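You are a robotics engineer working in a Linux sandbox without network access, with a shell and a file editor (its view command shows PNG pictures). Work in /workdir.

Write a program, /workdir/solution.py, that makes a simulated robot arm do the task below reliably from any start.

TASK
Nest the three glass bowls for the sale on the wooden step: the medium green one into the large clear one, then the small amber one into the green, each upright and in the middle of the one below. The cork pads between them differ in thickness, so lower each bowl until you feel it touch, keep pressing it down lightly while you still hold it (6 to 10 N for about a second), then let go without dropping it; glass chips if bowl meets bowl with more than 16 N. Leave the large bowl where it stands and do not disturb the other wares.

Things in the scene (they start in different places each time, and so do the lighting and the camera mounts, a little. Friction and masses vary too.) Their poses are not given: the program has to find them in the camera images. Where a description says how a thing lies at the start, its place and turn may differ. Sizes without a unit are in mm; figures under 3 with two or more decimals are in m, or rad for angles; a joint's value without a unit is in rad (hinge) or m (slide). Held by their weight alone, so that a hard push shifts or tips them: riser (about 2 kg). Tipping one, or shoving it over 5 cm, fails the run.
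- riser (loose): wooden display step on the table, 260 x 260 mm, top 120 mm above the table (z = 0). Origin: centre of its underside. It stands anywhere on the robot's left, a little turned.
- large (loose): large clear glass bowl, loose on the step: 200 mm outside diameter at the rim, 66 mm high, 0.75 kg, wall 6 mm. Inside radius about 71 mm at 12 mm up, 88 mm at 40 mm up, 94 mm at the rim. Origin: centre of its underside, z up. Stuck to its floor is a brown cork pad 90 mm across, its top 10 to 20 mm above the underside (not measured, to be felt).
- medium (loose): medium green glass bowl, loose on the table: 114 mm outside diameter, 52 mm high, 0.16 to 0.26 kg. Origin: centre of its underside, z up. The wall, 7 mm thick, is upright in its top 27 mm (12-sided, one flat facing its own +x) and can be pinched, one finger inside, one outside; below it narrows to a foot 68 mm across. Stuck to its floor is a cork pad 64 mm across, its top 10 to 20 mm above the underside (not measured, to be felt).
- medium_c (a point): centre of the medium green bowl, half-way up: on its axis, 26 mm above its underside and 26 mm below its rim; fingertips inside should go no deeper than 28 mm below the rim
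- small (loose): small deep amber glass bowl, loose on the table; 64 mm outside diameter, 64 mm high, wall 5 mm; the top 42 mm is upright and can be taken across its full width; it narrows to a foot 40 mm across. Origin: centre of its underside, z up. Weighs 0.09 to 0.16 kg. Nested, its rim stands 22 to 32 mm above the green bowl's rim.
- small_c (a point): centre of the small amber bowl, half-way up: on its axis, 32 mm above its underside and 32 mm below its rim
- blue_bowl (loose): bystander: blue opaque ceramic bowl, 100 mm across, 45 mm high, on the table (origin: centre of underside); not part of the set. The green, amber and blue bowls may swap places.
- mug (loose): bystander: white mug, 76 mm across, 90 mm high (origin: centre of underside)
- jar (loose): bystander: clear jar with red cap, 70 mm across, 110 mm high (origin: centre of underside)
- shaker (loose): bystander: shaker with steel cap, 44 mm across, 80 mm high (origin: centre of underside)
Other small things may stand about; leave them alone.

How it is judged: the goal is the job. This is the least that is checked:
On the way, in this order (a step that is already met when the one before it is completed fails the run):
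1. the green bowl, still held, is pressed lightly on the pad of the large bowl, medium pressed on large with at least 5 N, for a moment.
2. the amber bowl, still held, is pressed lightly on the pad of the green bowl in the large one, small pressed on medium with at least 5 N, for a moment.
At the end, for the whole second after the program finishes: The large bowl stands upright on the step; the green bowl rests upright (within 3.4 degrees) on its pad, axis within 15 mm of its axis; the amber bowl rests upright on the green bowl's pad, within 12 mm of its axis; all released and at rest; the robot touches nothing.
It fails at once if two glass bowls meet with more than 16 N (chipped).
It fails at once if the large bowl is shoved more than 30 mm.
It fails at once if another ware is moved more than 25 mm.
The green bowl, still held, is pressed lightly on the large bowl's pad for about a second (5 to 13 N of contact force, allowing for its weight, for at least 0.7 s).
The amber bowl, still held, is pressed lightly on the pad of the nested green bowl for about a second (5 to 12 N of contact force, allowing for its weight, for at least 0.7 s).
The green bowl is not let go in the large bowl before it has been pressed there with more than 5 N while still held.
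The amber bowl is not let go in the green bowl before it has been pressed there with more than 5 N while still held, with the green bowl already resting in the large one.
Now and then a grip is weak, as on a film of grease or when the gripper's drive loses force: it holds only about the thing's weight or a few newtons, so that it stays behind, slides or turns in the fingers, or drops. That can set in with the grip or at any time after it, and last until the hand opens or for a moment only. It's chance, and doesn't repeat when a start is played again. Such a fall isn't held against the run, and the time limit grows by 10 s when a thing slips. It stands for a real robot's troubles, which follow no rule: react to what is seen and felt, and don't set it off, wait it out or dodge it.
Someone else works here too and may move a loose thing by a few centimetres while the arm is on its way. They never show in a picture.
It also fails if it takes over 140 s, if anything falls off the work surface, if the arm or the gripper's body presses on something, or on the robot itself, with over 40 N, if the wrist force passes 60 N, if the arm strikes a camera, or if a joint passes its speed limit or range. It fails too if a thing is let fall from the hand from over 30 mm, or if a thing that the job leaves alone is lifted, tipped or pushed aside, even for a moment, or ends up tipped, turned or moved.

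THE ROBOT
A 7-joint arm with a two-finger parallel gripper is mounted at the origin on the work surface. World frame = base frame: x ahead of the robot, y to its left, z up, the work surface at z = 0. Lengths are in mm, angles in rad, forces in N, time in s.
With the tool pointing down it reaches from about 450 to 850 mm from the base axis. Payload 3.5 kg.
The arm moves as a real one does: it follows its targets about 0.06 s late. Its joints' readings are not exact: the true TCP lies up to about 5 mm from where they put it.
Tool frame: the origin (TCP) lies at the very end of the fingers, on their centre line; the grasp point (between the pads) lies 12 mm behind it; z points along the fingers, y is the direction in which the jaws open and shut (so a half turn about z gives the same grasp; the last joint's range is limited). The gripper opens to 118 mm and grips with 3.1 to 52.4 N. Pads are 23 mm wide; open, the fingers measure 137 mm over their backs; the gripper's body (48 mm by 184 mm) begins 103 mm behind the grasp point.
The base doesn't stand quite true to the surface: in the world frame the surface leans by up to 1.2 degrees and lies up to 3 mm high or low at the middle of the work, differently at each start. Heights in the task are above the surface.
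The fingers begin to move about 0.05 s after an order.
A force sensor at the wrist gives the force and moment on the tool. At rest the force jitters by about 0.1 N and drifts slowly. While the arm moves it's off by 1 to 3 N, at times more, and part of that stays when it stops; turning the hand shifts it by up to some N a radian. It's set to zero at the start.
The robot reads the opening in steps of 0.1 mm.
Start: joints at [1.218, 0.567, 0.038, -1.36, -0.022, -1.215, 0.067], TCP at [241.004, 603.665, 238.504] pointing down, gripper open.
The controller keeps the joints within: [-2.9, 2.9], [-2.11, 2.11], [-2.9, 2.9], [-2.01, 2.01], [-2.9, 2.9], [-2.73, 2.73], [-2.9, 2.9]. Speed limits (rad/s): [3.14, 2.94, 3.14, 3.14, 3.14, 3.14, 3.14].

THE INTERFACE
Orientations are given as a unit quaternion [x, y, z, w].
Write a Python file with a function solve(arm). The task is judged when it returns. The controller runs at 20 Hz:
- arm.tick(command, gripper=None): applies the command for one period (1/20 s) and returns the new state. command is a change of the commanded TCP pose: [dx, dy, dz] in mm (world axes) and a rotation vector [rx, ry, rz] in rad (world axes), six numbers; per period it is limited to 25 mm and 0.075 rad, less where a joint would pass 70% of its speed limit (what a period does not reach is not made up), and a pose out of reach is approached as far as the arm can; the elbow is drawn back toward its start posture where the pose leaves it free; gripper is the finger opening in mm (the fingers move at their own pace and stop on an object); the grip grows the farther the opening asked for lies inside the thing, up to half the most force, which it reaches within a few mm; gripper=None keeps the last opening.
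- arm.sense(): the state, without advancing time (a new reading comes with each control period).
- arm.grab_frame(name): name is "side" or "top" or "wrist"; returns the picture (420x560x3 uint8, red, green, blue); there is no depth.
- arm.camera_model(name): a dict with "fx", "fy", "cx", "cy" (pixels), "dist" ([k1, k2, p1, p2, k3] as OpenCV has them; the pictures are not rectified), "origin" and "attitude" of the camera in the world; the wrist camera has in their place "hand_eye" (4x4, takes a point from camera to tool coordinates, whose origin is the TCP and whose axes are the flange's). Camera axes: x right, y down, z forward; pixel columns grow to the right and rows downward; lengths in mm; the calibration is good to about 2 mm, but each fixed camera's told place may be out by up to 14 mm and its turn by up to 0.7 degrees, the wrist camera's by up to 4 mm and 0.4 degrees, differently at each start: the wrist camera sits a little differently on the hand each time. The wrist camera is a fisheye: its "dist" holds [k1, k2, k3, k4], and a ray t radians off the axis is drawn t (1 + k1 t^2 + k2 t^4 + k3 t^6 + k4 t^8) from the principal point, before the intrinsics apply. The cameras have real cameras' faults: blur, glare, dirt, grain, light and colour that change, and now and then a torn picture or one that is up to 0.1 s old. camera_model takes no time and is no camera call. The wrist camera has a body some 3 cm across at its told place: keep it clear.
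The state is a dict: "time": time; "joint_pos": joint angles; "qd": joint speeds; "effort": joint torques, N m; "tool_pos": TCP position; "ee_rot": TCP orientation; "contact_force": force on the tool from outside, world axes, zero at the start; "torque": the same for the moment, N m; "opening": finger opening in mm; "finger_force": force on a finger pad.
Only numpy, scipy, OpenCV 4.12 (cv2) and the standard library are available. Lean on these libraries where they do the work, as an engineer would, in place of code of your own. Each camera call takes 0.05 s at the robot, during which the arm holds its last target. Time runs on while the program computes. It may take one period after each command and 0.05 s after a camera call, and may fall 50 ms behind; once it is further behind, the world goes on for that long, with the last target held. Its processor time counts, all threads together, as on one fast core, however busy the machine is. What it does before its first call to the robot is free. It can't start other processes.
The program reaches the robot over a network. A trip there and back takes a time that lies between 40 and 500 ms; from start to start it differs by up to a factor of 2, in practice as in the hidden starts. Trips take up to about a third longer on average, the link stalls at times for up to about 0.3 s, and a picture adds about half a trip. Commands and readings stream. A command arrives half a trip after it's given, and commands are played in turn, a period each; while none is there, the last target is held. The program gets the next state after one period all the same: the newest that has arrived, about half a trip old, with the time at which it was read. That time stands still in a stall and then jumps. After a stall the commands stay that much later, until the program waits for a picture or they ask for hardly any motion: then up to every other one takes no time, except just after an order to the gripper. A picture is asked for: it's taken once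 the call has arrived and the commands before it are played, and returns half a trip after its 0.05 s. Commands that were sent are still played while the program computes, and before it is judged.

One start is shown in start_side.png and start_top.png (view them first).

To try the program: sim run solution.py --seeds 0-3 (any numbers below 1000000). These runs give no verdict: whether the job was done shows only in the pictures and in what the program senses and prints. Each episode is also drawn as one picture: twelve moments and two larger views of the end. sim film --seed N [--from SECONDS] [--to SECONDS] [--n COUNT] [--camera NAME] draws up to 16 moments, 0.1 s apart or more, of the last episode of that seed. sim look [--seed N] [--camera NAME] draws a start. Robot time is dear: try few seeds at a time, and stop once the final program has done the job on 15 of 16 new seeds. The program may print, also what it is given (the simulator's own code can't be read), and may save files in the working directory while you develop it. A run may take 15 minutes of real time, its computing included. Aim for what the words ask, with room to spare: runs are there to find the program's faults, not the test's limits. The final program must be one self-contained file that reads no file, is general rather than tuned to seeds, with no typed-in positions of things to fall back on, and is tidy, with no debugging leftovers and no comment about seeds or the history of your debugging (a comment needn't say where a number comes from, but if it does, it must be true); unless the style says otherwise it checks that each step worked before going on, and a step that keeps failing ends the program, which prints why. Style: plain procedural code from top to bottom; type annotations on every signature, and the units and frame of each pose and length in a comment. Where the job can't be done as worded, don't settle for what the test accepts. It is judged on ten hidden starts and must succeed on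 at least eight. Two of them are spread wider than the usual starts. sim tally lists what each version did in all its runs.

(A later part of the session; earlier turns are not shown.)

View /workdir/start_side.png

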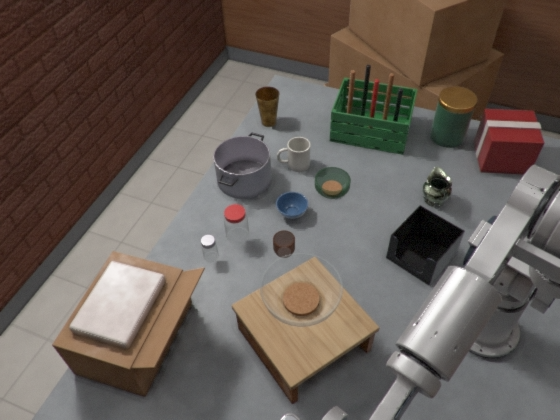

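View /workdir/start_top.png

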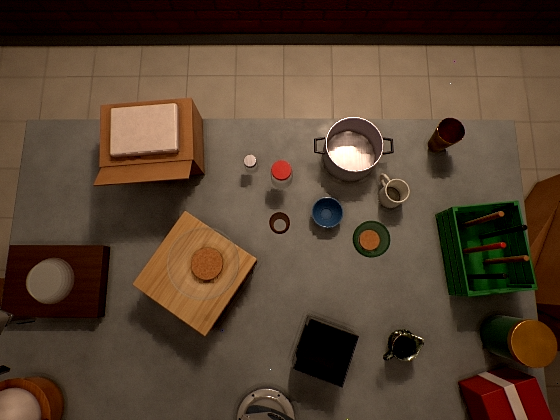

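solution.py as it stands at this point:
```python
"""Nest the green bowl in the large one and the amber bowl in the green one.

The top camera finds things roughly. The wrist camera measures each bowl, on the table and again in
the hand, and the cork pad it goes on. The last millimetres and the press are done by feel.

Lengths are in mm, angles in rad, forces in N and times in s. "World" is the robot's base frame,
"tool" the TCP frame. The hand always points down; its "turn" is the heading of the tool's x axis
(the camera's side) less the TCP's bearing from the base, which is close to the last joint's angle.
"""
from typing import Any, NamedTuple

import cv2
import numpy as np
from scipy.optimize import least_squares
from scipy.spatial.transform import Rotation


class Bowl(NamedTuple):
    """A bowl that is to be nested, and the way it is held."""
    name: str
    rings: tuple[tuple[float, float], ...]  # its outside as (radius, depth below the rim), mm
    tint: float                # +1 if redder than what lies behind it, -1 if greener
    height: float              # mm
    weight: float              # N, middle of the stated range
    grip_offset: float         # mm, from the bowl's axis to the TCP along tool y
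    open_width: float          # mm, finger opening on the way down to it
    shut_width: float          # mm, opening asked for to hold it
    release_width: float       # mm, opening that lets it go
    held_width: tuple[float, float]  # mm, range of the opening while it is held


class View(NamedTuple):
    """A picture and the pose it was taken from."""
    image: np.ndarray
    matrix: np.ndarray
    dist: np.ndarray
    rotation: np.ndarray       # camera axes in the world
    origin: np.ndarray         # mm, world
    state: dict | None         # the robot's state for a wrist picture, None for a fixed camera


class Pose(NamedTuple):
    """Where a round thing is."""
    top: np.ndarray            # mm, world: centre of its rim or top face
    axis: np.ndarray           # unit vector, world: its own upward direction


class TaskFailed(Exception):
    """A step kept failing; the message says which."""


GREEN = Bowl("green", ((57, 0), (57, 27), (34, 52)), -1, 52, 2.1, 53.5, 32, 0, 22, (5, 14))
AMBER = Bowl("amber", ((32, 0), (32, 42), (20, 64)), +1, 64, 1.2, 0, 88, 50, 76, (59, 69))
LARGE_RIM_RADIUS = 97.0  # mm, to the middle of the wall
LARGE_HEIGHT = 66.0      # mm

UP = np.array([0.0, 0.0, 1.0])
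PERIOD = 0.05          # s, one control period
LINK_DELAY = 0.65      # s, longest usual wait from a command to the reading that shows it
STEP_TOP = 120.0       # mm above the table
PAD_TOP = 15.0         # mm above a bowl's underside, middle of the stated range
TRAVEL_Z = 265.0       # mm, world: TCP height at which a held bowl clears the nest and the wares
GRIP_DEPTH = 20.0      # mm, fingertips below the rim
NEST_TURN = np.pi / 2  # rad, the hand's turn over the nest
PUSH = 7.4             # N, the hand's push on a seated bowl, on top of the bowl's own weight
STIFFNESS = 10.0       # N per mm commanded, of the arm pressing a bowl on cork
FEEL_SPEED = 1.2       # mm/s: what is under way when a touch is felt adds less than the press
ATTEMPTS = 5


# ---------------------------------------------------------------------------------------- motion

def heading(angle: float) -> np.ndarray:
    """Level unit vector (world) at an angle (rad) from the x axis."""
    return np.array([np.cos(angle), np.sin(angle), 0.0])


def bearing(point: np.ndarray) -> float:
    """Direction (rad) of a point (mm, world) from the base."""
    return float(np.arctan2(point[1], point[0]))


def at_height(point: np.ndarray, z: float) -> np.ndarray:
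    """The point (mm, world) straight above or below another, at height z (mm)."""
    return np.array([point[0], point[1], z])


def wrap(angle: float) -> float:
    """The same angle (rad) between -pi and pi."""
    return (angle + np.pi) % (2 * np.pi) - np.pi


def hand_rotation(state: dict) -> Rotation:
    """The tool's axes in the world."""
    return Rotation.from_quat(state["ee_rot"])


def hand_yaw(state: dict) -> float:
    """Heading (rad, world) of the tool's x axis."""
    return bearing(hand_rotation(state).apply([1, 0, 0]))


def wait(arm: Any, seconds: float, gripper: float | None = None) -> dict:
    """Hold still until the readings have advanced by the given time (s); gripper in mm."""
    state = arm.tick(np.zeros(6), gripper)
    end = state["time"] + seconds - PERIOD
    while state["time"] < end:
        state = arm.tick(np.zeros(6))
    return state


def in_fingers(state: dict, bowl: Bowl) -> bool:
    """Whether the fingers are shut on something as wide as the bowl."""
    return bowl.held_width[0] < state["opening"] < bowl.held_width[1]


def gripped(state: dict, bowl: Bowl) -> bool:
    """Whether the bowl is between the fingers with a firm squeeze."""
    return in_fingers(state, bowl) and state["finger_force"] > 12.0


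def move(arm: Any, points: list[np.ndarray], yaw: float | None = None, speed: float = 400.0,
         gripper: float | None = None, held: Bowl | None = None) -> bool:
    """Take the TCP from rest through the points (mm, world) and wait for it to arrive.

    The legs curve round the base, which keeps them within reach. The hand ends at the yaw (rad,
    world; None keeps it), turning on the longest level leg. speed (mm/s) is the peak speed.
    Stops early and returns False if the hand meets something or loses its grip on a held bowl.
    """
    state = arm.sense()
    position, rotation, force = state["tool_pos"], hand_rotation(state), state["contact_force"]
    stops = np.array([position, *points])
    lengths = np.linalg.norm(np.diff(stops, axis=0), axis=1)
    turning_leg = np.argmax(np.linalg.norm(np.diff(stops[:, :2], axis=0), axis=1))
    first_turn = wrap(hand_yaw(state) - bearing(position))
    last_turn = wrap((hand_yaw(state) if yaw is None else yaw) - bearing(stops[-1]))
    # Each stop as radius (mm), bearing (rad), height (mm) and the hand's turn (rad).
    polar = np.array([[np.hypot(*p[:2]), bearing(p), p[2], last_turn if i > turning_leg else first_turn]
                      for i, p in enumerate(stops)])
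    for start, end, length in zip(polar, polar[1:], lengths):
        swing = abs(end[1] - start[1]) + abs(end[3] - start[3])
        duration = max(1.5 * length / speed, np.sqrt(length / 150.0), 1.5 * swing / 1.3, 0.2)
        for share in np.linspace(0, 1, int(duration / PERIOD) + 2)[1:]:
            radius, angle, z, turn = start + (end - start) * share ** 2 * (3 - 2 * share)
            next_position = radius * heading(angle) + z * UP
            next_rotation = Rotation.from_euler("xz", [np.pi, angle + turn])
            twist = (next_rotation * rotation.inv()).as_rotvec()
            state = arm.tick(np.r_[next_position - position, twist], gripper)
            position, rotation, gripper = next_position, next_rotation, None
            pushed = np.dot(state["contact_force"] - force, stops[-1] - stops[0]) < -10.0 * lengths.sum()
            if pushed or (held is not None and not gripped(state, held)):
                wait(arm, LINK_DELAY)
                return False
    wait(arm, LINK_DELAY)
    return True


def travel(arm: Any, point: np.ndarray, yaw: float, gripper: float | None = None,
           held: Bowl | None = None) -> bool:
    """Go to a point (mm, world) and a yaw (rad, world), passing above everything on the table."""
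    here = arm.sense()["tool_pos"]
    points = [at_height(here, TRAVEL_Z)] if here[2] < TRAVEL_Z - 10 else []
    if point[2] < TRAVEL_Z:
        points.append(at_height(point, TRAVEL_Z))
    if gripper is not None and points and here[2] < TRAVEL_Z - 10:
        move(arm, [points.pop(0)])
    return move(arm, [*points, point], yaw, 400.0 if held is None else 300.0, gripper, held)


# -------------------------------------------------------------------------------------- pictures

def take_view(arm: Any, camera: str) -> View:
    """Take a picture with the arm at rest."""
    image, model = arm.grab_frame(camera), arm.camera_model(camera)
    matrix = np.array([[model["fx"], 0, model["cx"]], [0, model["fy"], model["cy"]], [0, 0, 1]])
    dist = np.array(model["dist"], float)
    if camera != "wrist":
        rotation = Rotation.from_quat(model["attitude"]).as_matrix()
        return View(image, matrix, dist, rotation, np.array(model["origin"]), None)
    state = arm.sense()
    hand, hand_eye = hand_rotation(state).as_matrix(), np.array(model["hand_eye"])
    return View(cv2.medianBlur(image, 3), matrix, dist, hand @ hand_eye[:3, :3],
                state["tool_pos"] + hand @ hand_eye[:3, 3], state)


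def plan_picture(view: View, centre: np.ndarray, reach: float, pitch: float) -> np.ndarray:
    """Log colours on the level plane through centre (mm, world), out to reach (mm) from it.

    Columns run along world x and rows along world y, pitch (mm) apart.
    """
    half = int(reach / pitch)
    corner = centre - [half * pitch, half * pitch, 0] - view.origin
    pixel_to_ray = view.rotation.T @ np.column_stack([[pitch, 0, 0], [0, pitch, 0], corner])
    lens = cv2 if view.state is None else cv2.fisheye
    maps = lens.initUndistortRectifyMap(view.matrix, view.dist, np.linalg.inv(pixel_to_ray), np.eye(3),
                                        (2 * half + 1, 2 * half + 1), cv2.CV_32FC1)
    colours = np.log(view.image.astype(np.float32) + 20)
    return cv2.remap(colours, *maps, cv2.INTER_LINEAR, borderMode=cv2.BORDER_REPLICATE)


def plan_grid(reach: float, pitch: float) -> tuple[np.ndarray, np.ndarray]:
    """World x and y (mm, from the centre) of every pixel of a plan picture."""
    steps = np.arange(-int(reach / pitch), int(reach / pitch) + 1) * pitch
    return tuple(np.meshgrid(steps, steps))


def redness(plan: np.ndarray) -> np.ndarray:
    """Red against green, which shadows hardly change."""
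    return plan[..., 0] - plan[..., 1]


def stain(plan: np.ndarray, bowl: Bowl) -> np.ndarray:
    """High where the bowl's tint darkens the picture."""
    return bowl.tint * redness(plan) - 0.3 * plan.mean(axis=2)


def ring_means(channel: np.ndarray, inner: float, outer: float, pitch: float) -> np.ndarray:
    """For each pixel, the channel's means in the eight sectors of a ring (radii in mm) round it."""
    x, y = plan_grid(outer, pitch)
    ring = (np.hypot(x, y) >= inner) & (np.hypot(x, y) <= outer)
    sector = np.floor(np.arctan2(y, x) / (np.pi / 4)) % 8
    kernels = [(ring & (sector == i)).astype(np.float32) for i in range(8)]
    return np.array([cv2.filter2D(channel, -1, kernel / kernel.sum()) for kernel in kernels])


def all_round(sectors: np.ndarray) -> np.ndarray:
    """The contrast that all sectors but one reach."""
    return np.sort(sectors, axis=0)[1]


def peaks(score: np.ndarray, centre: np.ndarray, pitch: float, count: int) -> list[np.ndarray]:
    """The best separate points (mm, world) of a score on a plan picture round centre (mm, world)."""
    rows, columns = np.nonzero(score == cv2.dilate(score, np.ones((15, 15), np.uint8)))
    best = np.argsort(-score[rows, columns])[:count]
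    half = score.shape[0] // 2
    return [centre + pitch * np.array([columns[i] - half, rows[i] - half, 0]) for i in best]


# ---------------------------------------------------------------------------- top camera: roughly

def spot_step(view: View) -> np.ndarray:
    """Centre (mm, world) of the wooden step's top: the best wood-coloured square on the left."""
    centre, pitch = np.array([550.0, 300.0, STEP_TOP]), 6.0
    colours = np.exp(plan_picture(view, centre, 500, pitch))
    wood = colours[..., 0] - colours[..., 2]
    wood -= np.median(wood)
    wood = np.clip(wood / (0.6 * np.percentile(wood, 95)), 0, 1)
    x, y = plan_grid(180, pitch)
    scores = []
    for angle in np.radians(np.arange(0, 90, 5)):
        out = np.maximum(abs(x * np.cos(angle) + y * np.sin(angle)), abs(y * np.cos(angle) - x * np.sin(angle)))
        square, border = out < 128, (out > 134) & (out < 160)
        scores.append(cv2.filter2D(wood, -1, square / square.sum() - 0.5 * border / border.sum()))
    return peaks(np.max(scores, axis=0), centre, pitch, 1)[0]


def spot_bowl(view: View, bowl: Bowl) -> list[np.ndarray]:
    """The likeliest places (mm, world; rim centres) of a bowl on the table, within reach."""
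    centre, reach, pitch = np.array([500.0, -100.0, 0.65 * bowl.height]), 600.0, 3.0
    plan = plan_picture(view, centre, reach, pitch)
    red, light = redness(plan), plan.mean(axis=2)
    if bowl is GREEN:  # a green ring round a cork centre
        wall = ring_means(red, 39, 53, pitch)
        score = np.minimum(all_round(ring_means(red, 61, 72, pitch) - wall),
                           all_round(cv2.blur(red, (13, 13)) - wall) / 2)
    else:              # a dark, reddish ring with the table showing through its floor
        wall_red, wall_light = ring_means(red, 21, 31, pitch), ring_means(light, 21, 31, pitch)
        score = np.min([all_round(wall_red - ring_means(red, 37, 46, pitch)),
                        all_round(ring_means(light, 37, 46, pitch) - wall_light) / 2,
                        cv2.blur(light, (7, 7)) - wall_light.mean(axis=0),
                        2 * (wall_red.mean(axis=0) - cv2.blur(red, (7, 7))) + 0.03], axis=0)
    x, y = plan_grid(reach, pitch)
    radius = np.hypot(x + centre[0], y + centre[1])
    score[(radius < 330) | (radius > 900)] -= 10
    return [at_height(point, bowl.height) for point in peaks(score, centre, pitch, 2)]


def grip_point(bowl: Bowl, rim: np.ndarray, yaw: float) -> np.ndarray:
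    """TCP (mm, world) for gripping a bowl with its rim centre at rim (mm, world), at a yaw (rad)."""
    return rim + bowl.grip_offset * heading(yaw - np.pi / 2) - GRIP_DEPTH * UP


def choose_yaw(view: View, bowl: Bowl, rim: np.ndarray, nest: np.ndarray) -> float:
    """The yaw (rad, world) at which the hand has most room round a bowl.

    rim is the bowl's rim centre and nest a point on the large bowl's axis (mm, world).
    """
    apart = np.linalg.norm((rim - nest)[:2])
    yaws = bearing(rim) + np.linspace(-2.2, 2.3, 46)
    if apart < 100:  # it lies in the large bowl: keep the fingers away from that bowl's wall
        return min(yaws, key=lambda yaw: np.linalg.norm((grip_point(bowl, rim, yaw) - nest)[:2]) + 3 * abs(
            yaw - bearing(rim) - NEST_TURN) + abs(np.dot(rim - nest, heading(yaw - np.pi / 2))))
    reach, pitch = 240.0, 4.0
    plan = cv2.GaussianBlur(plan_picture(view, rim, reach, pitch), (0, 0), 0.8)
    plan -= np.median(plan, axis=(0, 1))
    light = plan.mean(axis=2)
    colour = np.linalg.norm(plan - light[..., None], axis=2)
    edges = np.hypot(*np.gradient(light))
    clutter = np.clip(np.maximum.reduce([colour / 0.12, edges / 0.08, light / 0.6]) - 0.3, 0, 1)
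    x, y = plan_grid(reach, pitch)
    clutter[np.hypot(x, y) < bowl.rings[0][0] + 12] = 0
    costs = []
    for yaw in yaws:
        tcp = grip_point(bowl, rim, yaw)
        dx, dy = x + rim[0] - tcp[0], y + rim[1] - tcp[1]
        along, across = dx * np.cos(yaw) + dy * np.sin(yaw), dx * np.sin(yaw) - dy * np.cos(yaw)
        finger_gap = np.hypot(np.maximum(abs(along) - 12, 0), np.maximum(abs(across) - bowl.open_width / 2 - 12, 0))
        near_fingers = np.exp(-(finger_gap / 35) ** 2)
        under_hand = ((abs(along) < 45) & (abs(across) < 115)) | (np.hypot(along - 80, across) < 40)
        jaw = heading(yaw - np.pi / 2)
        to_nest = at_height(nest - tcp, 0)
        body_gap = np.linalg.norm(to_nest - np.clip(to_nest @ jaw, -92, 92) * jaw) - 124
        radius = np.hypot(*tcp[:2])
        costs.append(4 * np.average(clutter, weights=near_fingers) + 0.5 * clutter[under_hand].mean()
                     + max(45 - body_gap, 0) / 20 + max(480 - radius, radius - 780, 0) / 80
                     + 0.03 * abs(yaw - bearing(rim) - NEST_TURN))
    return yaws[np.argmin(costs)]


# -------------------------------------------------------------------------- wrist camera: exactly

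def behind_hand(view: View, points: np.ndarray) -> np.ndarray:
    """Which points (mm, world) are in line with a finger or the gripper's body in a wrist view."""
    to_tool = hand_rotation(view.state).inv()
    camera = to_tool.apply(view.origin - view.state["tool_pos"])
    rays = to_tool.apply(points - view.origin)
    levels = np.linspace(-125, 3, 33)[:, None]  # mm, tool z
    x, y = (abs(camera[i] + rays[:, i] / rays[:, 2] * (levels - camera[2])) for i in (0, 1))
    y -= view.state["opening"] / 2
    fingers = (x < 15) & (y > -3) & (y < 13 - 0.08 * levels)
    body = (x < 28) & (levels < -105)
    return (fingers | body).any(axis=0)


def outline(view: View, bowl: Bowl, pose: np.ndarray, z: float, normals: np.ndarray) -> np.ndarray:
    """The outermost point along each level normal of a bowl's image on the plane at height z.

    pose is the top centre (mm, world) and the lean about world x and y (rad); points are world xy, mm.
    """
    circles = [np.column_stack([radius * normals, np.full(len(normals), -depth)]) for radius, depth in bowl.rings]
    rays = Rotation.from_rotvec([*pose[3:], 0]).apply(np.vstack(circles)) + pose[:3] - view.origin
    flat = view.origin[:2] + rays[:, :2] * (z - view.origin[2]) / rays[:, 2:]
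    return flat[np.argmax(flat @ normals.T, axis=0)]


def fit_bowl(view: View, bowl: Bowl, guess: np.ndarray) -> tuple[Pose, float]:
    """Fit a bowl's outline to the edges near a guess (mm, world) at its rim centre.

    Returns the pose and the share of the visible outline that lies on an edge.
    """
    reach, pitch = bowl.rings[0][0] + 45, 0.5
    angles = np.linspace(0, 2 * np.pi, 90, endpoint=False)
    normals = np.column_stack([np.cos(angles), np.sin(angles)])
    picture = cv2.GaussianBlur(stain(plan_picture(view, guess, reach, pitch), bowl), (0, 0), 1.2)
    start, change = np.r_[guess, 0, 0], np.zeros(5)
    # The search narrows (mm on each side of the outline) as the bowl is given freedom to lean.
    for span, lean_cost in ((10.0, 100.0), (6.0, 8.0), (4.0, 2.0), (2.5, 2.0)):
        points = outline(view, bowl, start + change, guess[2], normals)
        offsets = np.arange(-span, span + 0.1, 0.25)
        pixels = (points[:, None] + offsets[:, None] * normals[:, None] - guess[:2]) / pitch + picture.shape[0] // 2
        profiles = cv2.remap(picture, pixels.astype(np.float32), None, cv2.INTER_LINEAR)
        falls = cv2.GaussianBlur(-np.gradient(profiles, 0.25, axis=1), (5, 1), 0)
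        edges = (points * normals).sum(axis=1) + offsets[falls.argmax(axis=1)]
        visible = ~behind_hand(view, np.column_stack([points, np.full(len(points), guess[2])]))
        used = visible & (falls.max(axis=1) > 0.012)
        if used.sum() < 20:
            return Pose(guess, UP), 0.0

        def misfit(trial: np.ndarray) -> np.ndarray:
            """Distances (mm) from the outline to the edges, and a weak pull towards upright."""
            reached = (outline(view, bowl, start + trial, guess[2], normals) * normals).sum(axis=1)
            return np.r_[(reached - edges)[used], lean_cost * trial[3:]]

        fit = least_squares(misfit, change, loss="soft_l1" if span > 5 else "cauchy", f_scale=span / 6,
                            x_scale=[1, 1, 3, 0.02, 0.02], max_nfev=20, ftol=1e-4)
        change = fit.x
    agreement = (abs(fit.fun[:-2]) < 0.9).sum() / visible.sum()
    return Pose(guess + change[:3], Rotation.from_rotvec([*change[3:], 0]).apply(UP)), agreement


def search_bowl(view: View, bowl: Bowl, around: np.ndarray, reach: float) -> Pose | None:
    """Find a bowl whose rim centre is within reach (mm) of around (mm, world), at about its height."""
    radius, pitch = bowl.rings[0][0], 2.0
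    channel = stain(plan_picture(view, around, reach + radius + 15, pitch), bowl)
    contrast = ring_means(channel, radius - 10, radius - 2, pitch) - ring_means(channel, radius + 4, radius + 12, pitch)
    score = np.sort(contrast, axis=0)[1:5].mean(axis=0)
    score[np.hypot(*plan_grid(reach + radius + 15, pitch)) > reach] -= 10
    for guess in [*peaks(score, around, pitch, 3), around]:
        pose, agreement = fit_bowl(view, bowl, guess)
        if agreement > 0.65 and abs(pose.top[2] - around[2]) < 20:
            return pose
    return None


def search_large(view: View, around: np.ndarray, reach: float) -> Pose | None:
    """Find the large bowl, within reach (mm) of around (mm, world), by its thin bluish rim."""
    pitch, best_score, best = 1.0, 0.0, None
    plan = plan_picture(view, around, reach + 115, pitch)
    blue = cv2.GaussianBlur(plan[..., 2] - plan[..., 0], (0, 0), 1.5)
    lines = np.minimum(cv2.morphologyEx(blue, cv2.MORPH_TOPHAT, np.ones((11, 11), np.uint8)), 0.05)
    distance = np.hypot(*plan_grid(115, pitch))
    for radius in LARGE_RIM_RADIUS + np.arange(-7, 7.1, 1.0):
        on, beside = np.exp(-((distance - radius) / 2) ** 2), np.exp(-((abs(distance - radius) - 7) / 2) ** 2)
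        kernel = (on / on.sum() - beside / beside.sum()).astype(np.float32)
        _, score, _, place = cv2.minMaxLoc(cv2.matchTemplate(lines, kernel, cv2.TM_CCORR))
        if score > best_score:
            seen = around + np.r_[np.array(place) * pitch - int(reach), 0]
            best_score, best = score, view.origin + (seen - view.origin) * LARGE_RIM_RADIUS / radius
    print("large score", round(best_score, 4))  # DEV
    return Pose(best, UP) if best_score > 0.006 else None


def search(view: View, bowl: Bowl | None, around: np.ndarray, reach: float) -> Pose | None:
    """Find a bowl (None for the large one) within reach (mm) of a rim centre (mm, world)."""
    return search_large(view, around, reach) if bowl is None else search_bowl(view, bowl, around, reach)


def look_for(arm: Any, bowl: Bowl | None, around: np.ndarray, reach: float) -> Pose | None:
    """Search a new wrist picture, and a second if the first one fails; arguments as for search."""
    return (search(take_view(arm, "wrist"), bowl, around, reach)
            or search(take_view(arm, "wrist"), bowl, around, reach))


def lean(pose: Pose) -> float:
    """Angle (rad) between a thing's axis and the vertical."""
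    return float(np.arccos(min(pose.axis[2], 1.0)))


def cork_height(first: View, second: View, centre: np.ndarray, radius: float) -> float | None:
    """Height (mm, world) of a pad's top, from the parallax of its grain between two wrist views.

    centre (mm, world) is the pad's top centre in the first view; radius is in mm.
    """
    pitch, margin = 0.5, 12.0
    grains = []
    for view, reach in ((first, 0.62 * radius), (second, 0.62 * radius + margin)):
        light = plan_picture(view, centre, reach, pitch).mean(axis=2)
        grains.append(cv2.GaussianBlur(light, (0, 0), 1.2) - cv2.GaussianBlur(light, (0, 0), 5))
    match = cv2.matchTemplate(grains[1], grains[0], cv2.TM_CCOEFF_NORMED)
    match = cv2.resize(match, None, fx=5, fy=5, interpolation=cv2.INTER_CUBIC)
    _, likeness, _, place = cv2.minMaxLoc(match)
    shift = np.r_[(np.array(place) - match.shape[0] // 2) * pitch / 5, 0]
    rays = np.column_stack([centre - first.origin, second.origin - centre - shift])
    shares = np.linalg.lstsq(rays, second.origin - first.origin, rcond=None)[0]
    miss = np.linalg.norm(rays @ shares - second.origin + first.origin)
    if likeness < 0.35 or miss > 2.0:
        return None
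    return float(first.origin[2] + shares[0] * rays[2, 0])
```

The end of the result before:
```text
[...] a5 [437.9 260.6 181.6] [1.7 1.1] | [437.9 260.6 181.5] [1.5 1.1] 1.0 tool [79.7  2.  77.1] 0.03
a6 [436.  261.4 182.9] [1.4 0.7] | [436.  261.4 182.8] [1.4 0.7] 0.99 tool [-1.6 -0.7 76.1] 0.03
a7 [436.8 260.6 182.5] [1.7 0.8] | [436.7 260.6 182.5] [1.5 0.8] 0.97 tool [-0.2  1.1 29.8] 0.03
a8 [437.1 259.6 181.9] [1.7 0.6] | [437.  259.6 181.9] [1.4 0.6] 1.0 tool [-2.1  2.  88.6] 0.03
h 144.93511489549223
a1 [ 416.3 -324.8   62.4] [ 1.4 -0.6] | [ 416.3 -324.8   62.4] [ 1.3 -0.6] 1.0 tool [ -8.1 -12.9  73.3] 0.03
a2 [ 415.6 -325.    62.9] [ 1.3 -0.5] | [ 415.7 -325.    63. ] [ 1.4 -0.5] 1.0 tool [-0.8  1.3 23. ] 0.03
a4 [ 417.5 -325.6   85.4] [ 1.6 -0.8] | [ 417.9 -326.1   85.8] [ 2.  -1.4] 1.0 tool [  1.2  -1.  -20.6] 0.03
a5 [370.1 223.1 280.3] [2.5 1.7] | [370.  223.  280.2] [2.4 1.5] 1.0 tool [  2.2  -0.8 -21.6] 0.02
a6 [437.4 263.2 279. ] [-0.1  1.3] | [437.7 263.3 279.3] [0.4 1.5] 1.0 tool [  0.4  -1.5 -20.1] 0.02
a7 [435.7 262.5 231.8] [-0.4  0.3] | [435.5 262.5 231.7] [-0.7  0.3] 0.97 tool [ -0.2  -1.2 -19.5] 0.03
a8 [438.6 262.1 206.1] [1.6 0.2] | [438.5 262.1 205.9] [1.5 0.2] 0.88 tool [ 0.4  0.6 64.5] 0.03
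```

```bash
cd /workdir; python3 - <<'E'
s=open('solution.py').read()
s=s.replace("best_score > 0.006","best_score > 0.010")
a=s.index('def travel'); b=s.index('# -------------------------------------------------------------------------------------- pictures')
s=s[:a]+'''def travel(arm: Any, point: np.ndarray, yaw: float, gripper: float | None = None,
           held: Bowl | None = None) -> bool:
    """Go to a point (mm, world) and a yaw (rad, world), passing above everything on the table."""
    state = arm.sense()
    here = state["tool_pos"]
    nearby = np.linalg.norm((point - here)[:2]) < 30 and abs(wrap(yaw - hand_yaw(state))) < 0.2
    level = max(point[2], here[2]) if nearby else TRAVEL_Z
    corners = [at_height(end, level) for end in (here, point) if end[2] < level - 5]
    return move(arm, [*corners, point], yaw, 400.0 if held is None else 300.0, gripper, held)


'''+s[b:]
s=s.replace("(held is not None and not gripped(state, held))","(held is not None and not in_fingers(state, held))").replace("loses its grip on a held bowl","loses a held bowl")
s=s.replace('''class TaskFailed''','''class Seat(NamedTuple):
    """The bowl that the next one goes into."""
    bowl: Bowl | None          # None for the large one
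    rim: np.ndarray            # mm, world: centre of its rim
    pad_z: float               # mm, world: top of its cork pad


class TaskFailed''')
s+='''

def measure_seat(arm: Any, bowl: Bowl | None, around: np.ndarray, reach: float) -> Seat | None:
    """Measure a bowl (None for the large one) near a rim centre (mm, world) and its pad's height."""
    yaw = bearing(around) + NEST_TURN
    travel(arm, at_height(around, TRAVEL_Z) - 15 * heading(yaw), yaw, OPEN_WIDE)
    height, pad_radius = (LARGE_HEIGHT, 45.0) if bowl is None else (bowl.height, 32.0)
    for _ in range(3):
        first = take_view(arm, "wrist")
        pose = search(first, bowl, around, reach)
        if pose is not None:
            break
    else:
        return None
    move(arm, [first.state["tool_pos"] - 80 * heading(yaw)])
    usual_pad = pose.top - (height - PAD_TOP) * pose.axis
    pad_z = cork_height(first, take_view(arm, "wrist"), usual_pad, pad_radius)
    print("seat", pose.top.round(1), round(lean(pose), 3), "usual", usual_pad[2].round(1), "stereo", pad_z)  # DEV
    if pad_z is None or abs(pad_z - usual_pad[2]) > 10:  # unsure: reckon with the thickest pad
        pad_z = usual_pad[2] + 6
    return Seat(bowl, pose.top, pad_z)


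def held_pose(view: View, bowl: Bowl) -> Pose | None:
    """The pose of the bowl in the fingers, or None if it isn't seen there."""
    rim = view.state["tool_pos"] - grip_point(bowl, np.zeros(3), hand_yaw(view.state))
    return search_bowl(view, bowl, rim, 25) if in_fingers(view.state, bowl) else None


def sound_grip(view: View, bowl: Bowl, pose: Pose | None, least_depth: float) -> bool:
    """Whether the bowl is squeezed, upright, and has its rim least_depth (mm) above the fingertips."""
    if pose is not None: print("  held", round(view.state["time"], 1), hand_rotation(view.state).inv().apply(pose.top - view.state["tool_pos"]).round(1), np.degrees(lean(pose)).round(1), view.state["opening"], round(view.state["finger_force"], 1), view.state["contact_force"].round(1))  # DEV
    return (pose is not None and gripped(view.state, bowl) and lean(pose) < MAX_LEAN
            and pose.top[2] - view.state["tool_pos"][2] > least_depth)


# ------------------------------------------------------------------------------------------ touch

def upward_force(arm: Any, seconds: float) -> np.ndarray:
    """The upward forces on the hand (N) read while it holds still for the given time (s)."""
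    states = [arm.tick(np.zeros(6))]
    while states[-1]["time"] < states[0]["time"] + seconds - PERIOD:
        states.append(arm.tick(np.zeros(6)))
    return np.array([state["contact_force"][2] for state in states])


def feel_down(arm: Any, bowl: Bowl, touch_force: float, lowest: float, speed: float) -> bool:
    """Lower a held bowl at speed (mm/s) until the upward force passes touch_force (N).

    Pauses while no new readings come. False if the bowl is lost or the TCP gets to lowest (mm, world z).
    """
    state, stale = arm.sense(), 0
    while state["contact_force"][2] < touch_force:
        if state["tool_pos"][2] < lowest or not in_fingers(state, bowl):
            return False
        read_at = state["time"]
        state = arm.tick([0, 0, -speed * PERIOD if stale < 2 else 0, 0, 0, 0])
        stale = stale + 1 if state["time"] == read_at else 0
    print("  touch", round(state["time"], 1), state["tool_pos"][2].round(2), "lowest", round(lowest, 1))  # DEV
    return True


def press(arm: Any, bowl: Bowl, lowest: float) -> bool:
    """Lower the held bowl onto the pad and press it there for about a second.

    Gives up if the TCP gets to lowest (mm, world z), or if the force won't build because the bowl slides.
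    """
    hanging = upward_force(arm, 0.3).mean()
    wanted, contact = PUSH + bowl.weight, 0.0  # N between the bowl and the pad
    for _ in range(8):
        if contact < 1.0:
            if not feel_down(arm, bowl, hanging + 1.3, lowest, FEEL_SPEED):
                return False
        else:
            arm.tick([0, 0, (contact - wanted) / STIFFNESS, 0, 0, 0])
        contact = upward_force(arm, LINK_DELAY)[-3:].mean() - hanging
        print("  contact", round(arm.sense()["time"], 1), round(contact, 1), arm.sense()["tool_pos"][2].round(2), (arm.sense()["contact_force"]).round(1), arm.sense()["finger_force"])  # DEV
        if abs(contact - wanted) < 1.0:
            forces = upward_force(arm, 0.5) - hanging
            contact = forces[-3:].mean()
            if np.all(abs(forces - wanted) < 1.5) and in_fingers(arm.sense(), bowl):
                print(f"{bowl.name} bowl pressed with {forces.mean():.1f} N on the pad")
                return True
    return False


def let_go(arm: Any, bowl: Bowl) -> None:
    """Open the fingers a little and draw them up out of the bowl."""
    state = wait(arm, LINK_DELAY, bowl.release_width)
    for _ in range(10):
        if state["opening"] > bowl.release_width - 2:
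            move(arm, [state["tool_pos"] + 45 * UP], speed=150.0)
            return
        state = wait(arm, 0.2)
    raise TaskFailed("the fingers do not open")


def set_down(arm: Any, bowl: Bowl, grip: np.ndarray, yaw: float) -> None:
    """Put a badly held bowl back where it was taken, with the TCP at grip (mm, world) and yaw (rad)."""
    if travel(arm, grip + 18 * UP, yaw, held=bowl):
        feel_down(arm, bowl, upward_force(arm, 0.2).mean() + 2.0, grip[2] - 3, 4.0)
    if in_fingers(arm.sense(), bowl):
        let_go(arm, bowl)


# ---------------------------------------------------------------------------------------- the job

def line_up(arm: Any, bowl: Bowl, rim: np.ndarray, yaw: float) -> np.ndarray | None:
    """Bring the open fingers just over a bowl thought to be at rim (mm, world), following it if moved.

    Returns its rim centre (mm, world) as last seen, or None if it is not there.
    """
    travel(arm, grip_point(bowl, rim, yaw) + (GRIP_DEPTH + 80) * UP, yaw, bowl.open_width)
    for _ in range(5):
        pose = look_for(arm, bowl, rim, 80)
        if pose is None:
            return None
        rim, here = pose.top, arm.sense()["tool_pos"]
        above = grip_point(bowl, rim, yaw) + (GRIP_DEPTH + 14) * UP
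        print("  see", round(arm.sense()["time"], 1), rim.round(1), np.degrees(lean(pose)).round(1))  # DEV
        if np.linalg.norm((above - here)[:2]) < 4 and abs(above[2] - here[2]) < 8:
            return rim
        move(arm, [at_height(above, here[2]), above] if np.linalg.norm((above - here)[:2]) > 15 else [above], yaw)
    return None


def pick_up(arm: Any, bowl: Bowl, grip: np.ndarray, yaw: float) -> Pose | None:
    """Grip with the TCP at grip (mm, world) and yaw (rad), and lift a little.

    Returns the bowl's pose in the hand if it came along properly; otherwise leaves it standing.
    """
    if not move(arm, [grip], yaw, speed=80.0):
        move(arm, [grip + 50 * UP])
        return None
    wait(arm, LINK_DELAY + 0.2, bowl.shut_width)
    if not gripped(arm.sense(), bowl):
        let_go(arm, bowl)
        return None
    move(arm, [grip + 15 * UP], speed=60.0)
    for _ in range(2):
        view = take_view(arm, "wrist")
        pose = held_pose(view, bowl)
        if sound_grip(view, bowl, pose, 13.0):
            return pose
    if in_fingers(arm.sense(), bowl):
        set_down(arm, bowl, grip, yaw)
    else:
        let_go(arm, bowl)
    return None


def place(arm: Any, bowl: Bowl, pose: Pose, seat: Seat) -> bool:
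    """Carry the held bowl, now at pose, over the seat, centre it, lower it and press it down."""
    state, yaw = arm.sense(), bearing(seat.rim) + NEST_TURN
    to_tcp = Rotation.from_euler("z", yaw - hand_yaw(state)).apply(state["tool_pos"] - pose.top)
    if not travel(arm, at_height(seat.rim + to_tcp, TRAVEL_Z), yaw, held=bowl):
        return False
    rim, misses = seat.rim, 0
    for _ in range(7):
        view = take_view(arm, "wrist")
        pose, below = held_pose(view, bowl), search(view, seat.bowl, rim, 50)
        if not sound_grip(view, bowl, pose, 9.0) or below is None:
            misses += 1
            if misses == 2:
                return False
            continue
        rim, here = below.top, view.state["tool_pos"]
        foot = pose.top - bowl.height * pose.axis
        aside, gap = at_height(rim - foot, 0), foot[2] - seat.pad_z - bowl.rings[-1][0] * np.sin(lean(pose))
        print("  aside", aside.round(1), "gap", gap.round(1), "expect", (here[2] - gap).round(1))  # DEV
        if gap < 22 and np.linalg.norm(aside) < 5:
            return (move(arm, [here + aside - (gap - FEEL_GAP) * UP], speed=30.0, held=bowl)
                    and press(arm, bowl, here[2] - gap - 16))
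        path = [here + aside] if np.linalg.norm(aside) > 6 else []
        if not move(arm, [*path, here + aside - (gap - 16) * UP], speed=120.0, held=bowl):
            return False
    return False


def find_again(arm: Any, bowl: Bowl, seat: Seat, large: Seat, park: dict) -> np.ndarray:
    """Rim centre (mm, world) of a bowl that fell or was not where expected.

    Looks round below the hand, then with the top camera from the park state, out of its way.
    """
    state = arm.sense()
    travel(arm, at_height(state["tool_pos"], TRAVEL_Z + 50), hand_yaw(state))
    wait(arm, LINK_DELAY + 0.3, OPEN_WIDE)
    view = take_view(arm, "wrist")
    step_z = large.rim[2] - LARGE_HEIGHT
    for floor_z in (seat.pad_z, step_z, step_z - STEP_TOP):
        pose = search_bowl(view, bowl, at_height(state["tool_pos"], floor_z + bowl.height), 220)
        if pose is not None:
            return pose.top
    move(arm, [at_height(park["tool_pos"], TRAVEL_Z + 30)], hand_yaw(park))
    for rim in spot_bowl(take_view(arm, "top"), bowl):
        yaw = bearing(rim) + NEST_TURN
        travel(arm, at_height(rim, TRAVEL_Z), yaw)
        pose = look_for(arm, bowl, rim, 80)
        if pose is not None:
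            return pose.top
    raise TaskFailed(f"the {bowl.name} bowl is not seen standing upright anywhere")


def is_nested(arm: Any, bowl: Bowl, seat: Seat) -> bool:
    """Whether the bowl stands upright in the middle of the seat, seen from above."""
    yaw = bearing(seat.rim) + NEST_TURN
    travel(arm, at_height(seat.rim, TRAVEL_Z) - 15 * heading(yaw), yaw, OPEN_WIDE)
    for _ in range(3):
        view = take_view(arm, "wrist")
        pose = search_bowl(view, bowl, at_height(seat.rim, seat.pad_z + bowl.height), 40)
        below = search(view, seat.bowl, seat.rim, 50)
        if pose is not None and below is not None:
            off = np.linalg.norm((pose.top - below.top)[:2])
            print(f"{bowl.name} bowl stands {off:.1f} mm from the middle")
            print("  lean", np.degrees(lean(pose)).round(1), "floor", (pose.top[2] - bowl.height).round(1))  # DEV
            return off < 9 and lean(pose) < MAX_LEAN
    return False


def nest(arm: Any, bowl: Bowl, seat: Seat, large: Seat, overview: View, park: dict) -> None:
    """Take a bowl from the table and press it into the seat, starting over after a mishap."""
    rim, table_grip = spot_bowl(overview, bowl)[0], None
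    for _ in range(ATTEMPTS):
        yaw = choose_yaw(overview, bowl, rim, large.rim)
        print(bowl.name, rim.round(), "turn", round(yaw - bearing(rim), 2))  # DEV
        seen = line_up(arm, bowl, rim, yaw)
        if seen is None:
            print(f"{bowl.name} bowl is not where it was expected")
            rim = find_again(arm, bowl, seat, large, park)
            continue
        grip = grip_point(bowl, seen, yaw)
        if seen[2] < STEP_TOP:
            table_grip = (grip, yaw)
            table_rim = rim
        elif seat.bowl is not None:  # keep the fingertips above the green bowl's rim
            grip[2] = max(grip[2], min(seat.rim[2] + 6, seen[2] - 16))
        pose = pick_up(arm, bowl, grip, yaw)
        if pose is None:
            print(f"{bowl.name} bowl was not gripped properly")
        elif place(arm, bowl, pose, seat):
            let_go(arm, bowl)
            if is_nested(arm, bowl, seat):
                return
            rim = find_again(arm, bowl, seat, large, park)
        else:
            print(f"{bowl.name} bowl slipped or could not be seated")
            wait(arm, LINK_DELAY)
            if in_fingers(arm.sense(), bowl):
                set_down(arm, bowl, *table_grip)
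            here = arm.sense()["tool_pos"]
            put_back = np.linalg.norm((here - table_grip[0])[:2]) < 30
            rim = table_rim if put_back else find_again(arm, bowl, seat, large, park)
    raise TaskFailed(f"the {bowl.name} bowl is not nested after {ATTEMPTS} attempts")


def solve(arm: Any) -> None:
    """Nest the bowls, or print why that could not be done."""
    overview = take_view(arm, "top")
    park = arm.sense()
    try:
        large = measure_seat(arm, None, spot_step(overview) + LARGE_HEIGHT * UP, 110)
        if large is None:
            raise TaskFailed("the large bowl is not seen on the step")
        nest(arm, GREEN, large, large, overview, park)
        green = measure_seat(arm, GREEN, at_height(large.rim, large.pad_z + GREEN.height), 50)
        if green is None:
            raise TaskFailed("the green bowl is no longer seen in the large one")
        nest(arm, AMBER, green, large, overview, park)
        print("the bowls are nested")
    except TaskFailed as reason:
        print(f"stopped: {reason}")
'''
s=s.replace("ATTEMPTS = 5\n","FEEL_GAP = 5.0         # mm above the pad at which feeling begins\nMAX_LEAN = 0.13        # rad, as the wrist camera measures it\nOPEN_WIDE = 118.0      # mm, finger opening that leaves the wrist camera's view free\nATTEMPTS = 6\n")
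open('solution.py','w').write(s)
E
cat > mkdev.sh <<'E'
#!/bin/bash
# dev build: solution + picture recording
cp solution.py dev.py
cat >> dev.py <<'F'

import pickle as _pk, os as _os
_views=[]; _tv=take_view; _solve=solve
def take_view(arm,camera):
    v=_tv(arm,camera); _views.append(tuple(v)); return v
def solve(arm):
    try: _solve(arm)
    finally:
        n='%04d'%(int(abs(_views[0][4][0])*1000)%10000); print('saved',n); _pk.dump(_views,open(f'data/v{n}.pkl','wb'))
F
E
chmod +x mkdev.sh; ./mkdev.sh; time sim run dev.py --seeds 11-13
```

```text
seed 11: stopped at 150.01 s: out of time (150.01 s, 1.05 s of it while the program computed)
  peaks (forces smoothed over 0.04 s; joint_speed as a share of its limit): {'wrist_N': 23.59, 'joint_speed': 0.26}
  printed:
    large score 0.0239
    seat [414.4 133.3 174.6] 0.0 usual 123.6 stereo 130.40786589839973
    green [ 329. -409.   52.] turn 1.8
      see 12.3 [ 347.3 -406.    44.7] 1.1
      see 14.9 [ 346.3 -406.3   46.7] 1.0
      held 18.9 [ -2.1 -52.3 -19.6] 0.8 8.246 24.1 [-0.2 -0.  -2.1]
    large score 0.0205
      held 24.6 [ -2.  -52.4 -20.1] 1.7 8.246 24.1 [ 0.3  0.1 -2. ]
      aside [-1.2  0.2  0. ] gap 101.3 expect 163.3
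    large score 0.0252
      held 27.2 [ -2.  -52.1 -20.4] 1.5 8.246 24.1 [ 0.5 -0.  -1.9]
      aside [1.5 0.9 0. ] gap 16.1 expect 162.9
      touch 41.1 154.2 lowest 146.9
      contact 41.8 3.3 153.66 [0.7 0.6 1.4] 24.071708629780915
      contact 42.6 9.8 153.17 [1.4 0.7 8.1] 24.14390124042542
    green bowl pressed with 9.9 N on the pad
    large score 0.0237
    green bowl stands 2.3 mm from the middle
      lean 1.1 floor 120.3
    seat [415.7 135.2 172.3] 0.02 usual 135.3 stereo 146.22771170009128
    amber [ 611. -103.   64.] turn 1.4
      see 55.7 [ 626.8 -102.2   55.4] 1.3
      see 58.1 [ 627.1 -102.2   56.7] 1.1
      held 62.1 [  1.7   1.8 -22.9] 2.8 64.372 26.2 [-0.3 -0.  -0.6]
      held 66.6 [  2.6   1.8 -24. ] 3.6 64.372 26.2 [ 0.2 -0.  -0.6]
      aside [-0.2  2.9  0. ] gap 82.0 expect 182.4
      held 69.0 [  3.1   2.1 -24.2] 4.2 64.372 26.2 [ 0.6 -0.  -0.7]
      aside [0.2 0.6 0. ] gap 15.8 expect 182.3
      touch 75.8 182.0 lowest 166.3
      contact 76.4 11.4 181.83 [-1.1  0.5 10.7] 26.188484061844974
      contact 77.2 11.4 181.83 [-1.1  0.6 10.7] 26.188197873098034
      contact 78.0 11.4 181.83 [-1.1  0.6 10.7] 26.18854208427365
      contact 78.8 11.4 181.83 [-1.2  0.5 10.7] 26.18824825356114
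      contact 79.5 11.4 181.83 [-1.   0.6 10.7] 26.188469511698713
      contact 80.2 11.4 181.83 [-1.1  0.5 10.8] 26.188281050267506
      contact 81.1 11.5 181.83 [-1.1  0.6 10.8] 26.188241113786717
      contact 81.8 11.5 181.83 [-1.1  0.6 10.8] 26.1885084166488
    amber bowl slipped or could not be seated
      touch 92.8 35.38 lowest 33.7
    amber [ 611. -103.   64.] turn 1.4
      see 97.3 [ 629.8 -103.6   55.1] 1.3
      see 99.9 [ 629.7 -101.9   57.3] 1.1
      held 103.9 [ 0.5  1.7 -2.7] 1.2 62.244 4.3 [-0.4 -0.1 -0.1]
      held 104.7 [ 0.2  1.6 -3.3] 1.0 62.244 4.3 [-0.1 -0.2  0.9]
    amber bowl was not gripped properly
    amber [ 611. -103.   64.] turn 1.4
      see 116.4 [ 631.2 -102.    55.1] 1.2
      see 119.0 [ 631.2 -101.7   57.2] 1.0
      held 122.9 [  2.2   1.8 -21. ] 2.1 62.244 26.2 [-0.1  0.  -0.6]
      held 127.2 [  3.4   1.8 -22.3] 3.2 62.244 26.2 [ 0.4  0.1 -0.5]
      aside [0.4 1.1 0. ] gap 80.0 expect 183.9
      held 129.5 [  3.9   2.2 -22.8] 4.0 62.244 26.2 [ 0.4 -0.2 -0.7]
      aside [-0.1  0.8  0. ] gap 15.5 expect 183.7
      touch 136.2 183.48 lowest 167.7
      contact 136.9 11.7 183.35 [-0.3  0.2 11. ] 26.187464839895256
      contact 137.6 11.7 183.35 [-0.2  0.2 11. ] 26.187762736226432
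      contact 138.3 11.6 183.35 [-0.1  0.2 11. ] 26.187610332272016
      contact 139.0 11.6 183.36 [-0.3  0.1 10.9] 26.18766847299412
      contact 139.8 11.6 183.35 [-0.3  0.2 10.9] 26.187570872716606
      contact 140.4 11.6 183.35 [-0.2  0.2 11. ] 26.187839731865097
      contact 141.1 11.7 183.36 [-0.3  0.2 11. ] 26.18772828922374
      contact 141.8 11.7 183.35 [-0.2  0.2 11. ] 26.18761736084707
    amber bowl slipped or could not be seated
    saved 9972
seed 12: stopped at 140.01 s: out of time (140.01 s, 1.16 s of it while the program computed)
  peaks (forces smoothed over 0.04 s; joint_speed as a share of its limit): {'wrist_N': 20.79, 'joint_speed': 0.29}
  printed:
    large score 0.0265
    seat [431.1 298.7 177.6] 0.0 usual 126.6 stereo 138.44669987230736
    green [ 443. -187.   52.] turn 2.3
      see 11.1 [ 439.9 -191.    52.5] 0.6
      see 13.2 [ 441.1 -190.9   54.3] 0.5
      held 17.0 [ -2.4 -53.6 -19.4] 1.1 6.916 26.2 [ 0.  -0.4 -1.7]
    large score 0.0252
      held 22.1 [ -2.5 -53.7 -20.6] 1.0 6.916 26.2 [ 0.1 -0.1 -1.9]
      aside [-0.8  0.1  0. ] gap 100.1 expect 164.5
    large score 0.0252
      held 24.6 [ -2.6 -53.6 -20.2] 0.4 6.916 26.2 [ 0.2 -0.2 -1.7]
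      aside [2.5 2.  0. ] gap 15.0 expect 164.5
      touch 31.1 166.01 lowest 148.5
      contact 31.8 7.8 165.55 [1.2 1.5 6.4] 26.198626947007142
      contact 32.5 7.9 165.56 [1.1 1.4 6. ] 26.202110537560657
      contact 33.2 6.9 165.61 [1.2 1.2 5.2] 26.192468251101673
      contact 33.9 12.9 165.26 [ 0.7  1.6 11.4] 26.25935043906793
      contact 34.6 12.8 165.27 [ 1.3  1.5 11.4] 26.257488863775507
      contact 35.3 13.1 165.28 [ 1.5  1.9 11.7] 26.256851989310235
      contact 36.0 13.1 165.28 [ 1.5  1.9 11.6] 26.25546644674614
      contact 36.8 13.1 165.28 [ 1.4  2.1 11.6] 26.25598323647864
    green bowl slipped or could not be seated
      touch 48.3 33.82 lowest 31.3
    green [ 443. -187.   52.] turn 2.3
      see 52.5 [ 439.8 -195.2   52.7] 0.6
      see 54.5 [ 441.4 -193.9   54.2] 0.7
      held 58.3 [  0.2 -53.7 -19.4] 1.3 6.916 26.2 [-0.1 -0.2 -1.9]
    large score 0.0254
      held 63.5 [  0.1 -53.8 -20. ] 1.1 6.916 26.2 [ 0.1 -0.4 -1.7]
      aside [-0.4  0.   0. ] gap 99.5 expect 165.2
    large score 0.0259
      held 65.9 [  0.1 -53.7 -20. ] 1.0 6.916 26.2 [ 0.  -0.3 -1.5]
      aside [2.  2.7 0. ] gap 15.2 expect 165.0
      touch 72.8 165.75 lowest 149.0
      contact 73.5 10.4 165.21 [1.1 2.1 8.7] 26.25424861907959
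    green bowl pressed with 10.2 N on the pad
    large score 0.0288
    green bowl stands 3.3 mm from the middle
      lean 1.6 floor 130.9
    seat [432.9 302.3 183.7] 0.025 usual 146.7 stereo 154.39774857406712
    amber [ 596. -241.   64.] turn -0.1
      see 87.8 [ 596.3 -243.5   64.1] 0.2
      see 89.8 [ 596.6 -243.9   65.6] 0.5
      held 93.8 [ -0.2  -0.7 -20.6] 1.6 63.042 26.2 [ 0.2  0.7 -1.1]
      held 99.6 [ -1.3  -0.5 -19.7] 3.1 63.042 26.2 [ 0.   0.  -1.2]
      aside [ 1.4 -3.2  0. ] gap 65.4 expect 199.7
      held 101.6 [ -1.1  -0.7 -19.7] 2.9 63.042 26.2 [ 0.  -0.3 -1.1]
      aside [0.5 1.  0. ] gap 15.9 expect 199.6
      touch 113.9 192.75 lowest 183.6
      contact 114.6 7.7 192.49 [-1.2 -1.2  6.7] 26.188568682409823
      contact 115.9 6.7 192.52 [-1.3 -1.3  5.8] 26.189225970301777
      contact 116.7 12.3 192.41 [-2.2 -0.7 11.3] 26.187662975862622
      contact 117.4 11.6 192.42 [-1.9 -0.6 10.7] 26.18860019138083
      contact 118.1 11.2 192.42 [-1.8 -0.4 10.3] 26.189099801704288
      contact 118.8 10.9 192.43 [-1.7 -0.3 10. ] 26.18999345926568
      contact 119.5 10.7 192.44 [-1.6 -0.2  9.8] 26.19060646276921
      contact 120.2 10.6 192.44 [-1.5 -0.1  9.6] 26.19056215044111
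    amber bowl slipped or could not be seated
      touch 132.2 45.4 lowest 42.6
    amber [ 596. -241.   64.] turn -0.1
      see 136.4 [ 597.8 -243.8   64.2] 0.2
      see 138.5 [ 598.1 -244.5   66.5] 0.5
    saved 8985
seed 13: stopped at 150.01 s: out of time (150.01 s, 1.18 s of it while the program computed)
  peaks (forces smoothed over 0.04 s; joint_speed as a share of its limit): {'wrist_N': 14.71, 'joint_speed': 0.3}; upsets: ['medium was moved 32 mm at 9.5 s']
  printed:
    large score 0.0309
    seat [523.7 142.9 183.2] 0.0 usual 132.2 stereo 139.65452773271198
    green [ 665. -193.   52.] turn -0.5
      see 12.2 [ 630.9 -227.1   49.6] 2.0
      see 14.8 [ 632.7 -226.    52.7] 0.7
      held 18.6 [  1.  -51.  -18.3] 1.4 6.916 26.2 [ 1.7  0.8 -2.2]
    large score 0.0236
      held 24.2 [  0.9 -51.2 -17.5] 1.2 6.916 26.2 [ 0.1 -0.7 -2.7]
      aside [0.  1.3 0. ] gap 90.0 expect 174.8
    large score 0.0248
      held 26.4 [  0.9 -51.2 -17.7] 1.3 6.916 26.2 [ 0.1 -0.5 -2.3]
      aside [ 0.7 -0.2  0. ] gap 15.9 expect 174.7
      touch 34.4 172.89 lowest 158.7
      contact 35.1 4.1 172.47 [ 1.5 -0.6  2.1] 26.197966933250427
      contact 35.8 6.5 172.03 [ 1.3 -0.7  4.4] 26.230392158031464
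      contact 36.5 8.7 171.57 [ 1.6 -0.5  6.4] 26.288641691207886
    green bowl pressed with 8.7 N on the pad
    large score 0.0325
    green bowl stands 1.8 mm from the middle
      lean 1.3 floor 135.0
    seat [525.4 143.3 188.1] 0.02 usual 151.1 stereo 162.75025048784096
    amber [ 464. -427.   64.] turn 2.3
      see 49.0 [ 453.9 -433.6   61.2] 0.9
      see 51.1 [ 454.  -434.2   62.1] 0.9
      held 54.8 [ -0.5   2.2 -21.6] 1.5 62.244 26.2 [ 0.1 -0.3 -1.5]
      held 60.1 [  2.9   2.9 -24.4] 2.9 62.244 26.2 [ 0.2 -0.7 -1.2]
      aside [1.2 0.2 0. ] gap 66.6 expect 197.6
      held 62.0 [  1.4   2.6 -23.1] 1.0 62.244 26.2 [-0.  -0.8 -1.1]
      aside [ 0.9 -0.3  0. ] gap 14.6 expect 198.3
      touch 70.6 196.21 lowest 182.3
      contact 71.3 5.2 195.78 [ 0.4 -0.5  3.7] 26.19963749893941
      contact 72.0 5.2 195.19 [ 1.5 -0.3  3.9] 26.20013913488947
      contact 72.7 5.2 194.99 [ 1.5 -0.1  3.7] 26.199979793163948
      contact 73.4 5.5 194.5 [ 1.6 -0.3  4.1] 26.200014632195234
      contact 74.2 5.1 194.3 [ 1.1 -0.7  3.7] 26.200002704572398
      contact 74.9 11.0 194.04 [ 0.6 -0.4  9.5] 26.201017584535293
      contact 75.7 11.1 194.04 [ 0.6 -0.5  9.8] 26.20092929166276
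      contact 76.3 11.0 194.04 [ 0.5 -0.4  9.6] 26.201313333876897
    amber bowl slipped or could not be seated
      touch 88.5 39.33 lowest 39.1
    amber [ 464. -427.   64.] turn 2.3
      see 92.6 [ 457.5 -434.1   60.7] 0.7
      see 94.5 [ 457.9 -435.    63.1] 0.8
      held 98.1 [ -0.5   2.5 -19.5] 1.1 62.244 26.2 [ 0.2 -0.1 -1.4]
      held 103.5 [ -1.1   2.4 -19.4] 2.3 62.244 26.2 [ 0.1 -0.7 -1.5]
      aside [ 1.7 -2.   0. ] gap 61.5 expect 202.4
      held 105.4 [  1.2   2.6 -21.1] 1.3 62.244 26.2 [ 0.3 -0.6 -1.6]
      aside [0.8 1.9 0. ] gap 17.7 expect 200.4
      touch 114.0 197.98 lowest 184.4
      contact 114.7 7.7 197.94 [-1.2  0.2  6.4] 26.19971753912978
      contact 115.9 6.7 197.94 [-1.2 -0.   5.5] 26.1970730451867
      contact 116.7 13.7 197.9 [-1.4  0.1 12.5] 26.2269997241674
      contact 117.4 13.0 197.9 [-1.1  0.  11.9] 26.222587429219857
      contact 118.1 13.0 197.9 [-0.9 -0.3 11.8] 26.222819834947586
      contact 118.9 12.9 197.9 [-0.9 -0.2 11.7] 26.222626574453898
      contact 119.7 13.0 197.9 [-1.  -0.3 11.8] 26.222439554985613
      contact 120.4 11.1 197.91 [-0.7  1.4 10. ] 26.209202970494516
    amber bowl slipped or could not be seated
      touch 132.1 42.98 lowest 40.1
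    amber [ 464. -427.   64.] turn 2.3
      see 136.1 [ 459.4 -434.2   60.1] 0.9
      see 137.9 [ 460.5 -435.5   62.2] 0.9
      held 141.6 [  0.5   2.3 -19.4] 0.8 62.244 19.7 [ 0.2 -0.3 -1.5]
      held 146.9 [ -0.8   2.1 -18.7] 2.9 62.244 19.7 [ 0.1 -0.9 -1.7]
      aside [ 1.5 -1.6  0. ] gap 60.6 expect 203.3
      held 148.7 [  0.8   2.3 -19.8] 0.4 62.244 19.7 [-0.1 -0.8 -1.2]
      aside [0.4 1.6 0. ] gap 17.1 expect 201.4
    saved 9084
seed 11 drawn, picture: /workdir/pics/film_7_11.png
seed 12 drawn, picture: /workdir/pics/film_7_12.png
seed 13 drawn, picture: /workdir/pics/film_7_13.png
3 run

real	1m26.952s
user	0m0.024s
sys	0m0.000s
```

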